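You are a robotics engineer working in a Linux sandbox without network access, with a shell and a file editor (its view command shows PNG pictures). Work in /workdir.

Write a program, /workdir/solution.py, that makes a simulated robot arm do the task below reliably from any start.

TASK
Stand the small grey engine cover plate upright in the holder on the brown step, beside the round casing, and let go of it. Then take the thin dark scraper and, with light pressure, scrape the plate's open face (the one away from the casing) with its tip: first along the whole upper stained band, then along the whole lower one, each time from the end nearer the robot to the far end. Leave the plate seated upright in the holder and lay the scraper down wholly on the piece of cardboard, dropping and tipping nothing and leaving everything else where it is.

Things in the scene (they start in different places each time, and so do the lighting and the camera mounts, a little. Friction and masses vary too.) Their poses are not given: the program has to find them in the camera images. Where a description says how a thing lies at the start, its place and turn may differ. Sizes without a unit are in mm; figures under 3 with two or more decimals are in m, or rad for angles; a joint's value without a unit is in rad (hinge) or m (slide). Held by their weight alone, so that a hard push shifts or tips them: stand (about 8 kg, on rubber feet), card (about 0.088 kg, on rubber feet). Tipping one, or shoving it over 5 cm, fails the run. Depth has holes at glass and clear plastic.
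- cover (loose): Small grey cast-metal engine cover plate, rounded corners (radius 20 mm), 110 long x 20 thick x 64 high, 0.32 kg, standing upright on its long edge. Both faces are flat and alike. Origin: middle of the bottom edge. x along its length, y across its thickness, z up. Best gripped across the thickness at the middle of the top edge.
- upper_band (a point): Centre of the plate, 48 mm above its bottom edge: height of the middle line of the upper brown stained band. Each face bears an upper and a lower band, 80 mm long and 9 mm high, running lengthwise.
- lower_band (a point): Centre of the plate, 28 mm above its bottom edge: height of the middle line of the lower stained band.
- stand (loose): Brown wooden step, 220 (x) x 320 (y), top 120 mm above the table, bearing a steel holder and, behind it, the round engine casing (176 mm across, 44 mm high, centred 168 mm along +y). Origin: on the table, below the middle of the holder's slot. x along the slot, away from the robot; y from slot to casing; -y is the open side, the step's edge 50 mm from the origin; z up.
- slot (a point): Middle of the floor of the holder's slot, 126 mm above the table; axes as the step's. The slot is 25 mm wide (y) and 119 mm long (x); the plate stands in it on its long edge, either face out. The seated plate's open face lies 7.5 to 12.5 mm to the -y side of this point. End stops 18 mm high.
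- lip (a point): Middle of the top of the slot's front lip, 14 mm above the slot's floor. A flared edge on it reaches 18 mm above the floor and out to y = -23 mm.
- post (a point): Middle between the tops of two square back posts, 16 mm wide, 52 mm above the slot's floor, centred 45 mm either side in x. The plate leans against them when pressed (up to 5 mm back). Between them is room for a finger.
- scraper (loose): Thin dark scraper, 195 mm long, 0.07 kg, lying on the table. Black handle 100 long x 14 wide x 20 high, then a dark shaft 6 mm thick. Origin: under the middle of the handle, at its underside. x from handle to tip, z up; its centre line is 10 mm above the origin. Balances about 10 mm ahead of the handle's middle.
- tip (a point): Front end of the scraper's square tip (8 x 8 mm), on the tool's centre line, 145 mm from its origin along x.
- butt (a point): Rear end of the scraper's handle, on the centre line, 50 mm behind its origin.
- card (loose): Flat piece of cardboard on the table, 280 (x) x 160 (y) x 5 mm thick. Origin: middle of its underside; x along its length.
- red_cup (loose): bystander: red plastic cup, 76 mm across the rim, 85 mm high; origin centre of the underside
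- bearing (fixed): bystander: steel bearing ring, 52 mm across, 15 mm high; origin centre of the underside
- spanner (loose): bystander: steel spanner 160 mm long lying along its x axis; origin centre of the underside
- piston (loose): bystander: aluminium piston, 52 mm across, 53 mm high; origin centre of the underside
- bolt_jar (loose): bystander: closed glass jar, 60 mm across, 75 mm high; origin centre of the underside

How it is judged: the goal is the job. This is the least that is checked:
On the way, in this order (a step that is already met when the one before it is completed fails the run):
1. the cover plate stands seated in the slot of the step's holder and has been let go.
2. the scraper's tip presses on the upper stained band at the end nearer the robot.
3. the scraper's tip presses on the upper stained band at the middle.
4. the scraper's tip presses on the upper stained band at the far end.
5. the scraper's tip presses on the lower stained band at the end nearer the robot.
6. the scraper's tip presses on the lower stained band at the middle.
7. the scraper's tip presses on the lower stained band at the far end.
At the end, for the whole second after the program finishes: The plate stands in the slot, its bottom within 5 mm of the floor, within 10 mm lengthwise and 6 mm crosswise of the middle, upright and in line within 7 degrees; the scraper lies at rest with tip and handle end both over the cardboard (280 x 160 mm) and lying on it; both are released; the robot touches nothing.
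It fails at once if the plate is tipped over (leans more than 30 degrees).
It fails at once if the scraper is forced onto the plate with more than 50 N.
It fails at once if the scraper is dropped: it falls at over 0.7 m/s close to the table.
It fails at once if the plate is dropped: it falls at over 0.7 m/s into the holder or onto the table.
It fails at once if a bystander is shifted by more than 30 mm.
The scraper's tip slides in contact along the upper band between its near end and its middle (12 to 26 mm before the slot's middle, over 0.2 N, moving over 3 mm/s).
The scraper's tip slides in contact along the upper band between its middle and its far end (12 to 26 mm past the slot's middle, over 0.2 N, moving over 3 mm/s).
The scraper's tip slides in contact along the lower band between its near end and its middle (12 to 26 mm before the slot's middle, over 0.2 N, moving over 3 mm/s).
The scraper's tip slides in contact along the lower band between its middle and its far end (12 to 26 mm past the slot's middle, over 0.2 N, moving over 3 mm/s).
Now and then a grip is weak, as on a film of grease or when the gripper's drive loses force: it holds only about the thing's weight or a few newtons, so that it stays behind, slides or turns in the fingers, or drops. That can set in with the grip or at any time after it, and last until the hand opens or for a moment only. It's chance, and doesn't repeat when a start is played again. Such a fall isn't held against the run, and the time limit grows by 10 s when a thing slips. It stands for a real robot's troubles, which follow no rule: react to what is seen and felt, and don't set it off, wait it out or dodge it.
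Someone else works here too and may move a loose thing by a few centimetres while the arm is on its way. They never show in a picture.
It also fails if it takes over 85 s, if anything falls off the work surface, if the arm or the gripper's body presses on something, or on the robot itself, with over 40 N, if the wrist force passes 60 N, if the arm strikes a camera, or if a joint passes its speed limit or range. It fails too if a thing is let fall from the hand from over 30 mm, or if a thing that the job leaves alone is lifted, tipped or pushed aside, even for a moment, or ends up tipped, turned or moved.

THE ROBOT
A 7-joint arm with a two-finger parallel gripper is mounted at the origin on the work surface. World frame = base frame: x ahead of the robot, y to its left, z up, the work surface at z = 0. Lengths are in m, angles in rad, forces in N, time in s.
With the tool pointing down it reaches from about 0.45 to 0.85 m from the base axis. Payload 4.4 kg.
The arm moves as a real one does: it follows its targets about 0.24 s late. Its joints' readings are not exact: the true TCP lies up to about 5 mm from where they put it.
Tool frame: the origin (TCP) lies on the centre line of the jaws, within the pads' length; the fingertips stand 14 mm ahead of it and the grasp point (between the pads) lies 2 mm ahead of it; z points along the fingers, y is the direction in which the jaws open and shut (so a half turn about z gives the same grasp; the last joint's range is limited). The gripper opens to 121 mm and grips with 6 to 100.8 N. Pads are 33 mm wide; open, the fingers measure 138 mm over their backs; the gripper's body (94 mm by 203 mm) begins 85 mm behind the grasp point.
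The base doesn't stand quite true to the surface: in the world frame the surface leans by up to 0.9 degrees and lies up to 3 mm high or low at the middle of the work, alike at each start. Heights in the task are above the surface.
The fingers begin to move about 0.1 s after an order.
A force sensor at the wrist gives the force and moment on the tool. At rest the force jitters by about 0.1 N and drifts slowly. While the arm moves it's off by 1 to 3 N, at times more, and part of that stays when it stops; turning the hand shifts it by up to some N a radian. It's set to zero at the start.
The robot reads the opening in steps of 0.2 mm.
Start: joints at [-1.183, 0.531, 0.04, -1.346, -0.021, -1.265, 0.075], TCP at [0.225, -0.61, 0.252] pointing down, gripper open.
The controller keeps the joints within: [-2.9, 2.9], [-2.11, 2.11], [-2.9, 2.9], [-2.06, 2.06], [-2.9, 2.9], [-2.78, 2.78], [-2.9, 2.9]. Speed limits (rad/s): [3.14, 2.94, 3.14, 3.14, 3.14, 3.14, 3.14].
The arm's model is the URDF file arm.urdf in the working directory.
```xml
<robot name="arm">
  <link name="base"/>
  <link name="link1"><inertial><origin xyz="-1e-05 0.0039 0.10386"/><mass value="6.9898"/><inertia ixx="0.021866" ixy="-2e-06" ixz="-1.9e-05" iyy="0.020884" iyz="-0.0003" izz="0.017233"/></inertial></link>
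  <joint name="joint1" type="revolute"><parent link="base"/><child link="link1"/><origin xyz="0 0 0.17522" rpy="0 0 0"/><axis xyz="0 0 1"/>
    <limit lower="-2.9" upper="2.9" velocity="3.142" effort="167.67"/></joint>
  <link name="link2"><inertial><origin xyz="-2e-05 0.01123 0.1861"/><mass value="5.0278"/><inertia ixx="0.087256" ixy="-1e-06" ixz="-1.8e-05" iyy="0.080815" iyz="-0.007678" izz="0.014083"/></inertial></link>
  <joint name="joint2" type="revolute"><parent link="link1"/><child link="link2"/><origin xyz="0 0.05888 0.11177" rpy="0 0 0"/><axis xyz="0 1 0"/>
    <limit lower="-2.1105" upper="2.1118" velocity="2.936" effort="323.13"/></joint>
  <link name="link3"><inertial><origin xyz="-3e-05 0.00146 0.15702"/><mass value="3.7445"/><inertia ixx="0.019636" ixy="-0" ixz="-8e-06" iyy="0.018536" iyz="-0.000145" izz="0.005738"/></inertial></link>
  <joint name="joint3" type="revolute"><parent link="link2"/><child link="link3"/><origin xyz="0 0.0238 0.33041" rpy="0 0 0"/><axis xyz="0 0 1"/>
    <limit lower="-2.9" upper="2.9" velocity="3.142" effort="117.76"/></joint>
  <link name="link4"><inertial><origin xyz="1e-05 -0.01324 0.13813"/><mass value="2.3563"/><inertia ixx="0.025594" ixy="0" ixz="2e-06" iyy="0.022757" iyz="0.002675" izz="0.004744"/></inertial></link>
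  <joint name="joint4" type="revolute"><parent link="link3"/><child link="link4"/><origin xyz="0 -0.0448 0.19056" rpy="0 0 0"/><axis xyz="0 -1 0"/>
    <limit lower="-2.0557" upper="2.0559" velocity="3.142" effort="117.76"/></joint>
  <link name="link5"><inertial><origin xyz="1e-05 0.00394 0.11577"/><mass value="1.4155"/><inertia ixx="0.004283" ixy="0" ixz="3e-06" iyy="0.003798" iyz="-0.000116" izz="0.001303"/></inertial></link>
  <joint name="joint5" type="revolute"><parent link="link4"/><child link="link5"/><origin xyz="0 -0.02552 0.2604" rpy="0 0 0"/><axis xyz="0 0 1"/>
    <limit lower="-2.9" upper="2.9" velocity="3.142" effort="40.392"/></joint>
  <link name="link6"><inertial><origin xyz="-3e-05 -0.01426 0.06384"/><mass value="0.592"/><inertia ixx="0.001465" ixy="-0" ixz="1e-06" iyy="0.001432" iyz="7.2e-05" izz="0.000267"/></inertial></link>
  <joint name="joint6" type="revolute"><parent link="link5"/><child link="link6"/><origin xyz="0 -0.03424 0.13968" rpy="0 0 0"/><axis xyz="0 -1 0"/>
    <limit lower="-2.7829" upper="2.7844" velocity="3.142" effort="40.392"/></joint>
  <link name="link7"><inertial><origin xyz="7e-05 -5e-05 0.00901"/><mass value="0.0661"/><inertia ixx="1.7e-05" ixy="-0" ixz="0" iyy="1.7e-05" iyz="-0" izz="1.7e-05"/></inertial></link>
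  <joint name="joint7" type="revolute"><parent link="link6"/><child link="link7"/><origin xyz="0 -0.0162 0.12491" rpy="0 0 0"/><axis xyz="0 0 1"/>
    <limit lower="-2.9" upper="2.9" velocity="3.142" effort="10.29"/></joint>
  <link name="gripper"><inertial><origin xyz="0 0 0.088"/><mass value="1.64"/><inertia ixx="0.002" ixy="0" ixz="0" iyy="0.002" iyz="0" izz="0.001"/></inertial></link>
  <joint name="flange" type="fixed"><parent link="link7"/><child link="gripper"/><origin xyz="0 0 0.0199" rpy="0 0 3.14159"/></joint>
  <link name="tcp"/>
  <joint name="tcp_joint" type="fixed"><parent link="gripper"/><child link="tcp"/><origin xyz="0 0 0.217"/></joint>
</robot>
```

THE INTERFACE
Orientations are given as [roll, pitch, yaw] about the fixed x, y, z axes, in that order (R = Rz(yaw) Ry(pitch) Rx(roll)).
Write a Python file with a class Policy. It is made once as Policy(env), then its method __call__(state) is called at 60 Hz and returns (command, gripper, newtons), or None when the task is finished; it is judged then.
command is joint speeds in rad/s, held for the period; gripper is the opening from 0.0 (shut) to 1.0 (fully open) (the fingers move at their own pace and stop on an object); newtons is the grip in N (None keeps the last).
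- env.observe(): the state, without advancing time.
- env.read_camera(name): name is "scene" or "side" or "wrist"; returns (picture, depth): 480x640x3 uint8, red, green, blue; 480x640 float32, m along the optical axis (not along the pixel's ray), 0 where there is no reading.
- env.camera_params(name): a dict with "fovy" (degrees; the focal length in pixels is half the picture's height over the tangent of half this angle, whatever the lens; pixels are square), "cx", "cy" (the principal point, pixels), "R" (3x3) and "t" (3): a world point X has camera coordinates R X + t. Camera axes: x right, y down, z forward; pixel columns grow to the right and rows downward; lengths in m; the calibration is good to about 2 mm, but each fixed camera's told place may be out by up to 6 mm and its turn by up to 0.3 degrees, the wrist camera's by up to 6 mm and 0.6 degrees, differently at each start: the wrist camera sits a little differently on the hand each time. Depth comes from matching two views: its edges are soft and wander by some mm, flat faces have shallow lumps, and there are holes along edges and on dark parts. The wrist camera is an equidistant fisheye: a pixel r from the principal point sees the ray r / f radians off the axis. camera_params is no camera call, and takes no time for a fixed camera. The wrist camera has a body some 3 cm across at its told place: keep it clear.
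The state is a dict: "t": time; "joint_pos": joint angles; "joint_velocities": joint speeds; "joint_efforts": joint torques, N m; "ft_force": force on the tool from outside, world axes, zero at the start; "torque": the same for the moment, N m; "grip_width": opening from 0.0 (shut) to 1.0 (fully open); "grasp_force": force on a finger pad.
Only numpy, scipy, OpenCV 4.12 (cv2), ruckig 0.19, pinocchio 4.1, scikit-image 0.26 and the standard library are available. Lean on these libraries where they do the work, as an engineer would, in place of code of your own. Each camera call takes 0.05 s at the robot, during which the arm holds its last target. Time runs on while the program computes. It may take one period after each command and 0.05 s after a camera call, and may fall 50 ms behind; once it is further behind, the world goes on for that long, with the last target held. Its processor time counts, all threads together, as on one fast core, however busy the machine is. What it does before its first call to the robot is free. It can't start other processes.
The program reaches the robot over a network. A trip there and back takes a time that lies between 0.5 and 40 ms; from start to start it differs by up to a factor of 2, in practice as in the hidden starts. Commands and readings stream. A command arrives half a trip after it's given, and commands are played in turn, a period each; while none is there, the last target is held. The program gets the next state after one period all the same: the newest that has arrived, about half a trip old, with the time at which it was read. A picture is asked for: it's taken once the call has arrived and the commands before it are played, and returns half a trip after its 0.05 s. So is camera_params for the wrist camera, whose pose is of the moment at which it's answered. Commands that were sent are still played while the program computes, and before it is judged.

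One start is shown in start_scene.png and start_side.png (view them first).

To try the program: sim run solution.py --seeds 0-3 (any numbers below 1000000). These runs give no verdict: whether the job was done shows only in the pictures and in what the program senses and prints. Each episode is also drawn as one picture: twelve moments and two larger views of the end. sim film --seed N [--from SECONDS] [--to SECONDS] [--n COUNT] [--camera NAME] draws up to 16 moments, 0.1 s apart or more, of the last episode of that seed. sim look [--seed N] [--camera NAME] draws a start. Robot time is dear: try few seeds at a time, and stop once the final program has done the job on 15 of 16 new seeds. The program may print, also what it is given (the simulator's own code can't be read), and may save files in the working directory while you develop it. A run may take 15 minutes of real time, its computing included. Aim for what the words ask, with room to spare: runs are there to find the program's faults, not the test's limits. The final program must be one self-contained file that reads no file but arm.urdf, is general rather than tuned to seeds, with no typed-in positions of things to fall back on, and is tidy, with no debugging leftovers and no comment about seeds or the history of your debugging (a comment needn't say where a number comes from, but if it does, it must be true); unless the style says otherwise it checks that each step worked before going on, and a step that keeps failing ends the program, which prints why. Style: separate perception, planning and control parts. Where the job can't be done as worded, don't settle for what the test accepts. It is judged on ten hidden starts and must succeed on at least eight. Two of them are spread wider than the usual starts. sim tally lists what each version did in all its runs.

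View /workdir/start_scene.png

View /workdir/start_side.png

```bash
cd /workdir; ls -la; sim --help; sim run --help; sim film --help; sim look --help; nproc; python3 -V; python3 -c "import matplotlib; print('mpl')"
```

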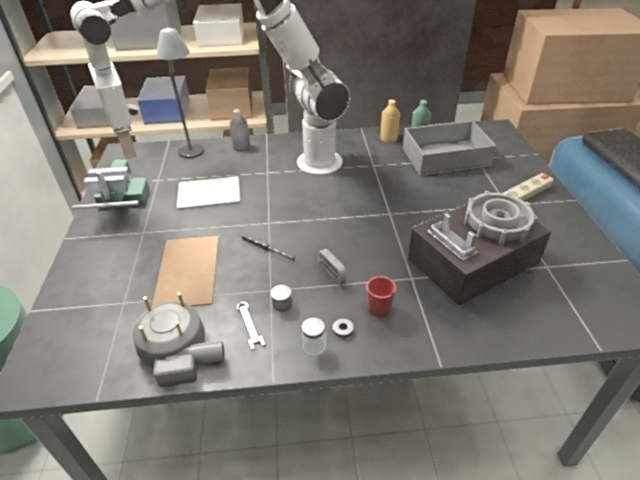

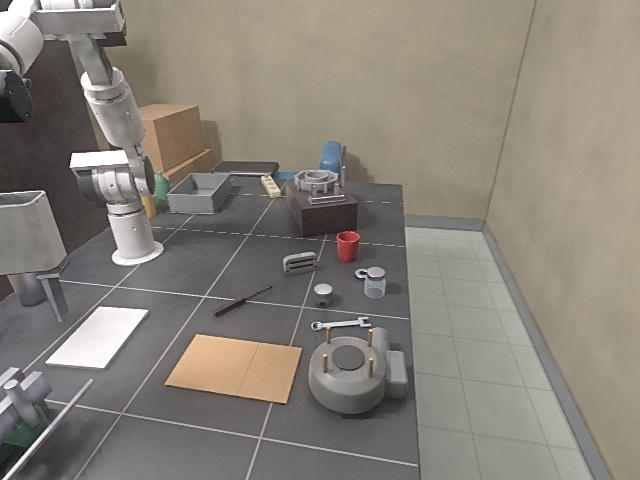

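```text
total 808
drwxr-xr-x  3 agent agent   4096 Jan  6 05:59 .
drwxr-xr-x 23 root  root    4096 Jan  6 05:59 ..
-rw-r--r--  1 agent agent   3484 Jan  1  1970 arm.urdf
drwxr-xr-x  2 agent agent   4096 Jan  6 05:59 pics
-rw-r--r--  1 agent agent 397929 Jan  1  1970 start_scene.png
-rw-r--r--  1 agent agent 405522 Jan  1  1970 start_side.png
usage: sim [-h] {run,look,film,tally} ...

positional arguments:
  {run,look,film,tally}

options:
  -h, --help            show this help message and exit
usage: sim run [-h] [--seeds SEEDS] [--film] program

positional arguments:
  program

options:
  -h, --help     show this help message and exit
  --seeds SEEDS
  --film
usage: sim film [-h] [--seed SEED] [--from START] [--to STOP] [--n N]
                [--camera CAMERA]

options:
  -h, --help       show this help message and exit
  --seed SEED
  --from START
  --to STOP
  --n N
  --camera CAMERA
usage: sim look [-h] [--seed SEED] [--camera CAMERA]

options:
  -h, --help       show this help message and exit
  --seed SEED
  --camera CAMERA
4
Python 3.13.15
Traceback (most recent call last):
  File "<string>", line 1, in <module>
    import matplotlib; print('mpl')
    ^^^^^^^^^^^^^^^^^
ModuleNotFoundError: No module named 'matplotlib'
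```

```bash
cd /workdir; for s in 1 2 3; do sim look --seed $s; done; sim look --seed 1 --camera wrist; ls pics; sim tally; pip list 2>/dev/null
```

```text
picture: /workdir/pics/look_1.png
picture: /workdir/pics/look_2.png
picture: /workdir/pics/look_3.png
picture: /workdir/pics/look_4.png
look_1.png
look_2.png
look_3.png
look_4.png
no runs yet
```

View /workdir/pics/look_1.png

View /workdir/pics/look_2.png

View /workdir/pics/look_3.png

View /workdir/pics/look_4.png

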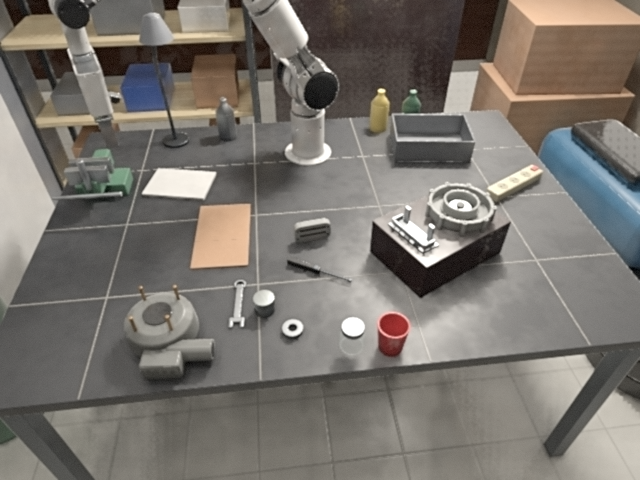

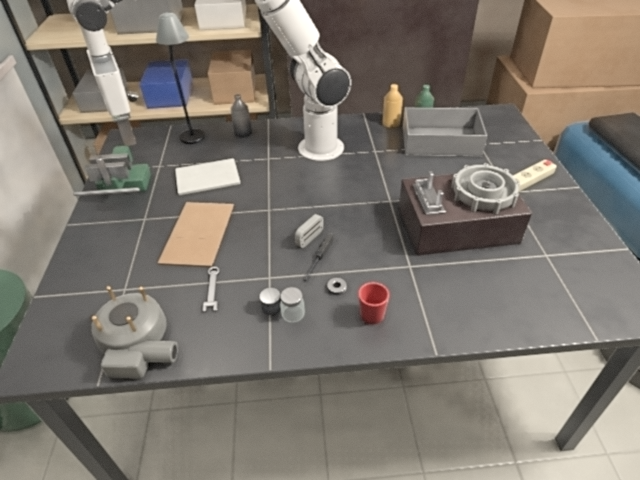

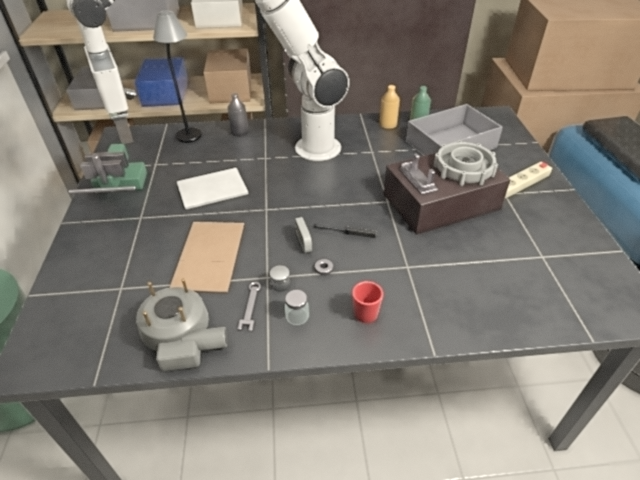

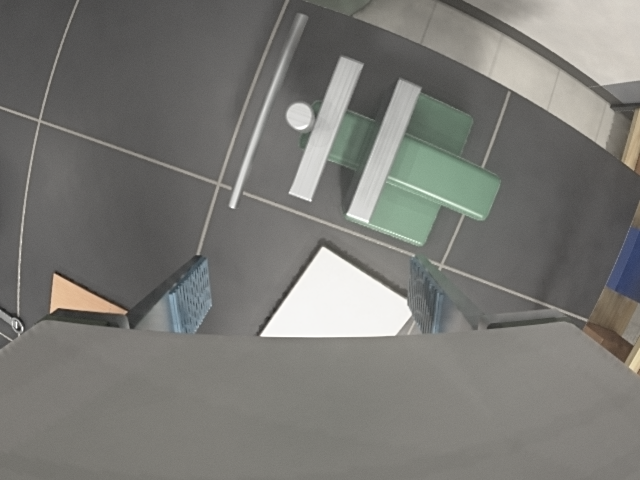

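```bash
cd /workdir; mkdir -p dev data; cat > dev/cap.py <<'E'
import numpy as np, pickle, time, os
class Policy:
    def __init__(s, env):
        d={}
        for c in ("scene","side","wrist"):
            d[c]=(env.read_camera(c), env.camera_params(c))
        d['state']=env.observe()
        print(d['state'], {c:d[c][1] for c in ("scene","side","wrist")})
        print(os.getcwd(), __file__ if '__file__' in globals() else None)
        pickle.dump(d,open('data/start_%d.pkl'%int(time.time()*1000),'wb'))
    def __call__(s, st): return None
E
time sim run dev/cap.py --seeds 0-1; ls -la data
```

```text
seed 0: ran (1.45 s)
  peaks (forces smoothed over 0.04 s; joint_speed as a share of its limit): {'wrist_N': 0.04, 'joint_speed': 0.0}
  printed:
    {'t': 0.15, 'joint_pos': array([-1.18270114,  0.53188606,  0.04036945, -1.34580835, -0.02127359,
           -1.26501256,  0.07540076]), 'joint_velocities': array([ 0.00038857,  0.00326724,  0.00164698, -0.00199458,  0.00097484,
            0.00125688,  0.00290881]), 'joint_efforts': array([-4.81441102e-02, -4.61233948e+01, -2.09982562e+00,  1.82402057e+01,
           -1.01059352e+00,  4.72119044e-02,  1.98652050e-03]), 'ft_force': array([-0.01257307,  0.0928908 , -0.1020229 ]), 'torque': array([-0.00319325, -0.00542687,  0.00678868]), 'grasp_force': 0.0, 'grip_width': 1.0001981505944517} {'scene': {'fovy': 53.24744388451721, 'cx': 324.6190230202674, 'cy': 241.56414243654473, 'R': array([[ 0.09212145,  0.99566969,  0.01246989],
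           [ 0.68641172, -0.0544261 , -0.7251736 ],
           [-0.72135469,  0.07536352, -0.68845316]]), 't': array([-0.03813186, -0.34254178,  1.81917317])}, 'side': {'fovy': 65.36519855389204, 'cx': 309.1459815621792, 'cy': 237.45682599405035, 'R': array([[ 0.97661962,  0.21485074,  0.00729953],
           [ 0.10831034, -0.46243413, -0.88001338],
           [-0.18569597,  0.86022895, -0.47489279]]), 't': array([-0.6192009 ,  0.02570194,  1.34797662])}, 'wrist': {'fovy': 64.85133764081239, 'cx': 319.4083953310587, 'cy': 232.26926742483002, 'R': array([[-9.37771064e-01, -3.47252958e-01, -9.02650001e-04],
           [-3.37208661e-01,  9.10019166e-01,  2.41154384e-01],
           [-8.29201444e-02,  2.26451985e-01, -9.70486346e-01]]), 't': array([-0.0028342 ,  0.60128383,  0.61220245])}}
    /workdir /workdir/dev/cap.py
seed 1: ran (1.45 s)
  peaks (forces smoothed over 0.04 s; joint_speed as a share of its limit): {'wrist_N': 0.04, 'joint_speed': 0.0}
  printed:
    {'t': 0.15, 'joint_pos': array([-1.1826976 ,  0.53188469,  0.0403682 , -1.34581685, -0.02128092,
           -1.26500846,  0.07540116]), 'joint_velocities': array([-0.00049448, -0.00117717,  0.00045796,  0.00061025, -0.00203728,
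           -0.00068694,  0.00116687]), 'joint_efforts': array([-3.85878047e-02, -4.61409834e+01, -2.10046713e+00,  1.82801581e+01,
           -1.02002256e+00,  1.34896277e-02, -1.05062547e-03]), 'ft_force': array([ 0.0734406 , -0.00461687, -0.02090272]), 'torque': array([0.01212807, 0.0001602 , 0.01547661]), 'grasp_force': 0.0, 'grip_width': 1.0001981505944517} {'scene': {'fovy': 53.24744388451721, 'cx': 324.6190230202674, 'cy': 241.56414243654473, 'R': array([[ 0.12178325,  0.99245192,  0.01442303],
           [ 0.67034559, -0.07152397, -0.73859401],
           [-0.73198746,  0.09961679, -0.67399619]]), 't': array([-0.06526064, -0.33791457,  1.80208018])}, 'side': {'fovy': 65.36519855389204, 'cx': 309.1459815621792, 'cy': 237.45682599405035, 'R': array([[ 0.97984906,  0.19797554, -0.02648595],
           [ 0.07389092, -0.48247645, -0.87278669],
           [-0.18556926,  0.85324215, -0.48738269]]), 't': array([-0.61858746,  0.04944359,  1.34398066])}, 'wrist': {'fovy': 64.85133764081239, 'cx': 319.4083953310587, 'cy': 232.26926742483002, 'R': array([[-9.37771064e-01, -3.47252958e-01, -9.02650001e-04],
           [-3.37208661e-01,  9.10019166e-01,  2.41154384e-01],
           [-8.29201444e-02,  2.26451985e-01, -9.70486346e-01]]), 't': array([-0.0028351 ,  0.60128312,  0.61220485])}}
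    /workdir /workdir/dev/cap.py
2 run
total 12616
drwxr-xr-x 2 agent agent    4096 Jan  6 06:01 .
drwxr-xr-x 5 agent agent    4096 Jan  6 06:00 ..
-rw-r--r-- 1 agent agent 6452822 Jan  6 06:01 start_1799215260618.pkl
-rw-r--r-- 1 agent agent 6452822 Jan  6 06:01 start_1799215261630.pkl

real	0m8.578s
user	0m0.052s
sys	0m0.016s
```

```bash
cd /workdir; sim run dev/cap.py --seeds 2-11 | grep seed; cat > dev/util.py <<'E'
import numpy as np, pickle, glob, cv2
def rays(p, fish):
    f=240/np.tan(np.radians(p['fovy'])/2)
    u,v=np.meshgrid(np.arange(640),np.arange(480))
    x=(u-p['cx'])/f; y=(v-p['cy'])/f
    if fish:
        r=np.hypot(x,y)+1e-12; k=np.tan(r)/r; x=x*k;y=y*k
    return np.dstack([x,y,np.ones_like(x)])
def cloud(rec, fish=False):
    (im,d),p=rec
    X=(rays(p,fish)*d[...,None]-p['t'])@p['R']
    return X, d>0, im
def ortho(X,ok,im,x0,x1,y0,y1,res,zmax=0.2,zmin=-0.01,rad=1):
    P=X[ok];C=im[ok]
    m=(P[:,0]>x0)&(P[:,0]<x1)&(P[:,1]>y0)&(P[:,1]<y1)&(P[:,2]<0.3)
    P=P[m];C=C[m];o=np.argsort(P[:,2]);P=P[o];C=C[o]
    H=int((x1-x0)/res)+1;W=int((y1-y0)/res)+1
    A=np.zeros((H,W,3),np.uint8);B=A.copy()
    i=((P[:,0]-x0)/res).astype(int);j=((P[:,1]-y0)/res).astype(int)
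    z=cv2.applyColorMap(np.clip((P[:,2]-zmin)/(zmax-zmin)*255,0,255).astype(np.uint8)[:,None],cv2.COLORMAP_TURBO)[:,0]
    ii=np.clip(i[:,None,None]+np.arange(rad)[None,:,None]+0*np.arange(rad)[None,None,:],0,H-1).reshape(-1)
    jj=np.clip(j[:,None,None]+0*np.arange(rad)[None,:,None]+np.arange(rad)[None,None,:],0,W-1).reshape(-1)
    A[ii,jj]=np.repeat(C[:,::-1],rad*rad,0);B[ii,jj]=np.repeat(z,rad*rad,0)
    return A,B
E
cat > dev/v1.py <<'E'
from util import *
fs=sorted(glob.glob('../data/start_*'))
d=pickle.load(open(fs[2],'rb'))
rows=[]
for c in ('scene','side'):
    X,ok,im=cloud(d[c]); A,B=ortho(X,ok,im,0.2,1.05,-0.6,0.75,0.002,rad=2)
    rows.append(np.hstack([A,B]))
    print(-d[c][1]['R'].T@d[c][1]['t'])
cv2.imwrite('../pics/a.png',np.vstack(rows))
ims=[pickle.load(open(f,'rb'))['scene'][0][0][120:390,110:590,::-1] for f in fs]
cv2.imwrite('../pics/b.png',np.vstack([np.hstack(ims[i:i+3]) for i in range(0,12,3)]))
E
cd dev; python3 v1.py
```

View /workdir/pics/a.png

View /workdir/pics/b.png

```text
seed 2: ran (1.45 s)
seed 3: ran (1.45 s)
seed 4: ran (1.45 s)
seed 5: ran (1.45 s)
seed 6: ran (1.45 s)
seed 7: ran (1.45 s)
seed 8: ran (1.45 s)
seed 9: ran (1.45 s)
seed 10: ran (1.45 s)
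seed 11: ran (1.45 s)
[ 1.56939377 -0.12696778  0.9914039 ]
[ 0.83180303 -0.99079868  0.66821662]
```

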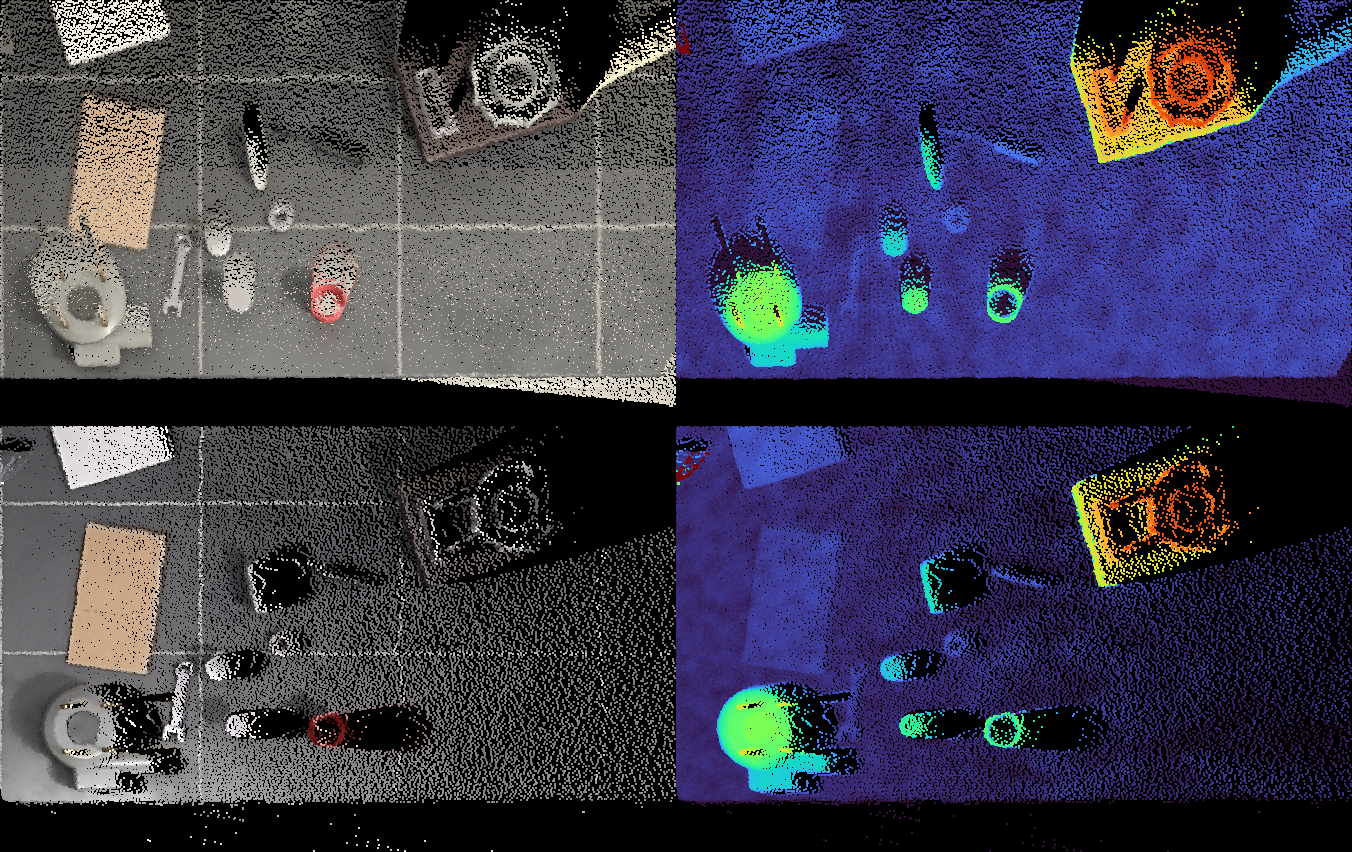

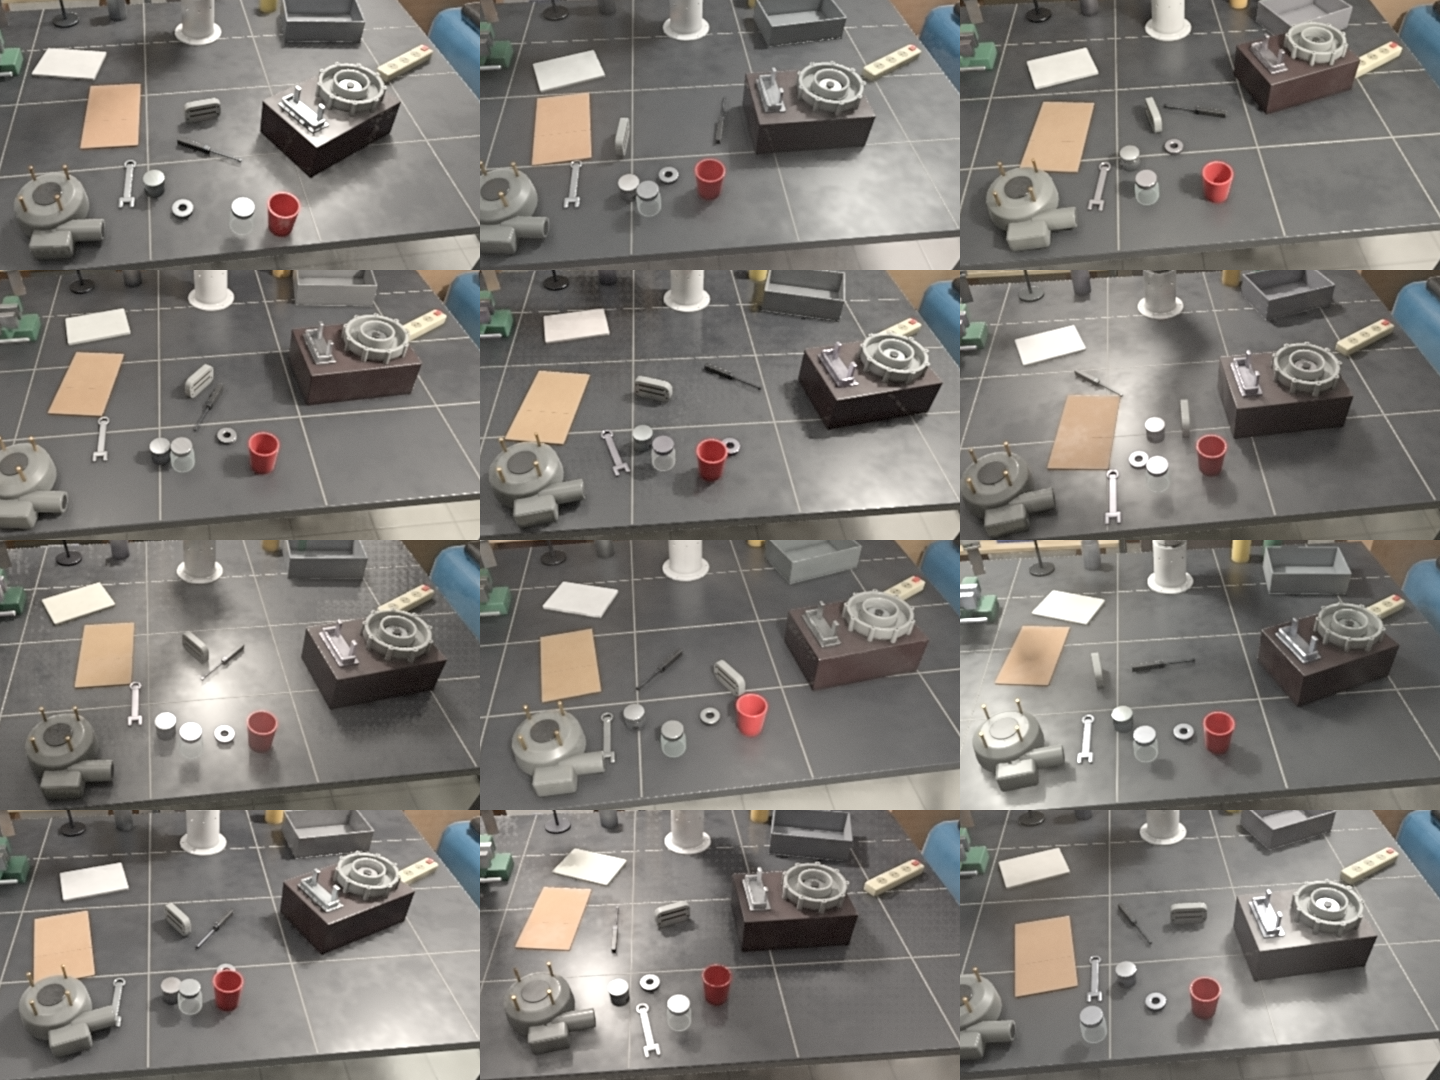

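```bash
cd /workdir/dev; cat > v2.py <<'E'
from util import *
import pinocchio as pin
np.set_printoptions(precision=4,suppress=True,linewidth=150)
m=pin.buildModelFromUrdf('../arm.urdf');dd=m.createData();fid=m.getFrameId('tcp')
fs=sorted(glob.glob('../data/start_*'))
rows=[]
for k,f in enumerate(fs):
    d=pickle.load(open(f,'rb'))
    pin.framesForwardKinematics(m,dd,d['state']['joint_pos']);T=dd.oMf[fid]
    (im,dep),p=d['wrist']
    C=-p['R'].T@p['t']
    if k<2: print(T, T.rotation.T@(C-T.translation), T.rotation.T@p['R'].T)
    if k<4:
        z=cv2.applyColorMap(np.clip((dep-0.1)/0.2*255,0,255).astype(np.uint8),cv2.COLORMAP_TURBO);z[dep==0]=0
        rows.append(cv2.resize(np.hstack([im[230:360,110:510,::-1],z[230:360,110:510]]),None,fx=2,fy=2,interpolation=cv2.INTER_NEAREST))
    X,ok,im=cloud(d['wrist'],True)
    L=(X-T.translation)@T.rotation
    for s in(-1,1):
        mk=ok&(abs(L[...,0])<0.03)&(abs(L[...,1]*s-0.065)<0.02)&(L[...,2]>-0.03)&(L[...,2]<0.04)
        print(k,s,mk.sum(),np.percentile(L[mk],[2,50,98],axis=0).T.ravel() if mk.sum() else '')
cv2.imwrite('../pics/a.png',np.vstack(rows))
E
python3 v2.py
```

View /workdir/pics/a.png

```text
  R =
    0.346576    -0.938022 -0.000125714
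   -0.938022    -0.346576  0.000706682
-0.000706453 -0.000126996           -1
  p =   0.22529 -0.609682  0.252024
 [ 0.0811  0.0027 -0.1972] [[ 0.0007 -0.9707 -0.2405]
 [ 1.      0.0009 -0.0006]
 [ 0.0008 -0.2405  0.9707]]
0 -1 1551 [-0.0153  0.0057  0.0157 -0.0763 -0.0648 -0.0639 -0.0293 -0.013   0.0193]
0 1 1414 [-0.018   0.0056  0.0166  0.0554  0.0563  0.0698 -0.0292 -0.0123  0.0242]
  R =
    0.346572    -0.938024 -0.000117505
   -0.938023    -0.346572  0.000707075
-0.000703976  -0.00013483           -1
  p =  0.225292 -0.609684  0.252026
 [ 0.0811  0.0027 -0.1972] [[ 0.0007 -0.9707 -0.2405]
 [ 1.      0.0009 -0.0006]
 [ 0.0008 -0.2405  0.9707]]
1 -1 1410 [-0.0194  0.0042  0.0147 -0.0686 -0.0592 -0.0582 -0.0295 -0.013   0.016 ]
1 1 1512 [-0.0168  0.0048  0.0156  0.0611  0.0622  0.0727 -0.0293 -0.0133  0.0185]
2 -1 1479 [-0.0132  0.0077  0.0187 -0.0738 -0.0607 -0.0599 -0.0293 -0.0138  0.0161]
2 1 1418 [-0.0159  0.008   0.0186  0.0598  0.0606  0.0704 -0.0296 -0.0128  0.0233]
3 -1 1560 [-0.0192  0.0039  0.0148 -0.0705 -0.0595 -0.0585 -0.0293 -0.0116  0.0202]
3 1 1439 [-0.0182  0.0037  0.0142  0.0604  0.0615  0.074  -0.0293 -0.0131  0.0194]
4 -1 1505 [-0.0077  0.0133  0.0229 -0.0727 -0.0593 -0.0584 -0.0293 -0.0104  0.025 ]
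4 1 1509 [-0.0081  0.0128  0.0226  0.0611  0.0622  0.0717 -0.0291 -0.0101  0.0177]
5 -1 1557 [-0.0132  0.0095  0.0193 -0.0703 -0.0606 -0.0598 -0.0293 -0.0099  0.0223]
5 1 1508 [-0.0123  0.0102  0.0199  0.0597  0.0607  0.0719 -0.0291 -0.0092  0.0249]
6 -1 1381 [-0.0171  0.0069  0.0175 -0.0702 -0.0595 -0.0585 -0.0294 -0.0129  0.0177]
6 1 1380 [-0.0169  0.0073  0.0183  0.0616  0.0625  0.0744 -0.0294 -0.0134  0.018 ]
7 -1 1502 [-0.0155  0.0072  0.0176 -0.073  -0.0623 -0.0615 -0.0294 -0.0125  0.0144]
7 1 1398 [-0.0158  0.0084  0.0186  0.0581  0.0592  0.0725 -0.0294 -0.0124  0.0225]
8 -1 1558 [-0.0155  0.0065  0.0171 -0.0718 -0.0626 -0.0617 -0.0293 -0.0128  0.0152]
8 1 1379 [-0.0168  0.0065  0.0168  0.0578  0.0588  0.0723 -0.0293 -0.0125  0.0208]
9 -1 1581 [-0.0139  0.0081  0.0188 -0.0711 -0.0583 -0.0571 -0.0293 -0.0119  0.0178]
9 1 1479 [-0.0151  0.0081  0.0188  0.0623  0.0632  0.0747 -0.0294 -0.013   0.0165]
10 -1 1622 [-0.0185  0.0032  0.0136 -0.0714 -0.059  -0.0581 -0.0292 -0.0106  0.0208]
10 1 1538 [-0.0194  0.003   0.0137  0.0619  0.0631  0.074  -0.0294 -0.0107  0.0255]
11 -1 1687 [-0.0175  0.004   0.0145 -0.0746 -0.0647 -0.0636 -0.0295 -0.0114  0.0196]
11 1 1525 [-0.0178  0.0058  0.0155  0.0555  0.0566  0.0673 -0.0293 -0.0111  0.0206]
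```

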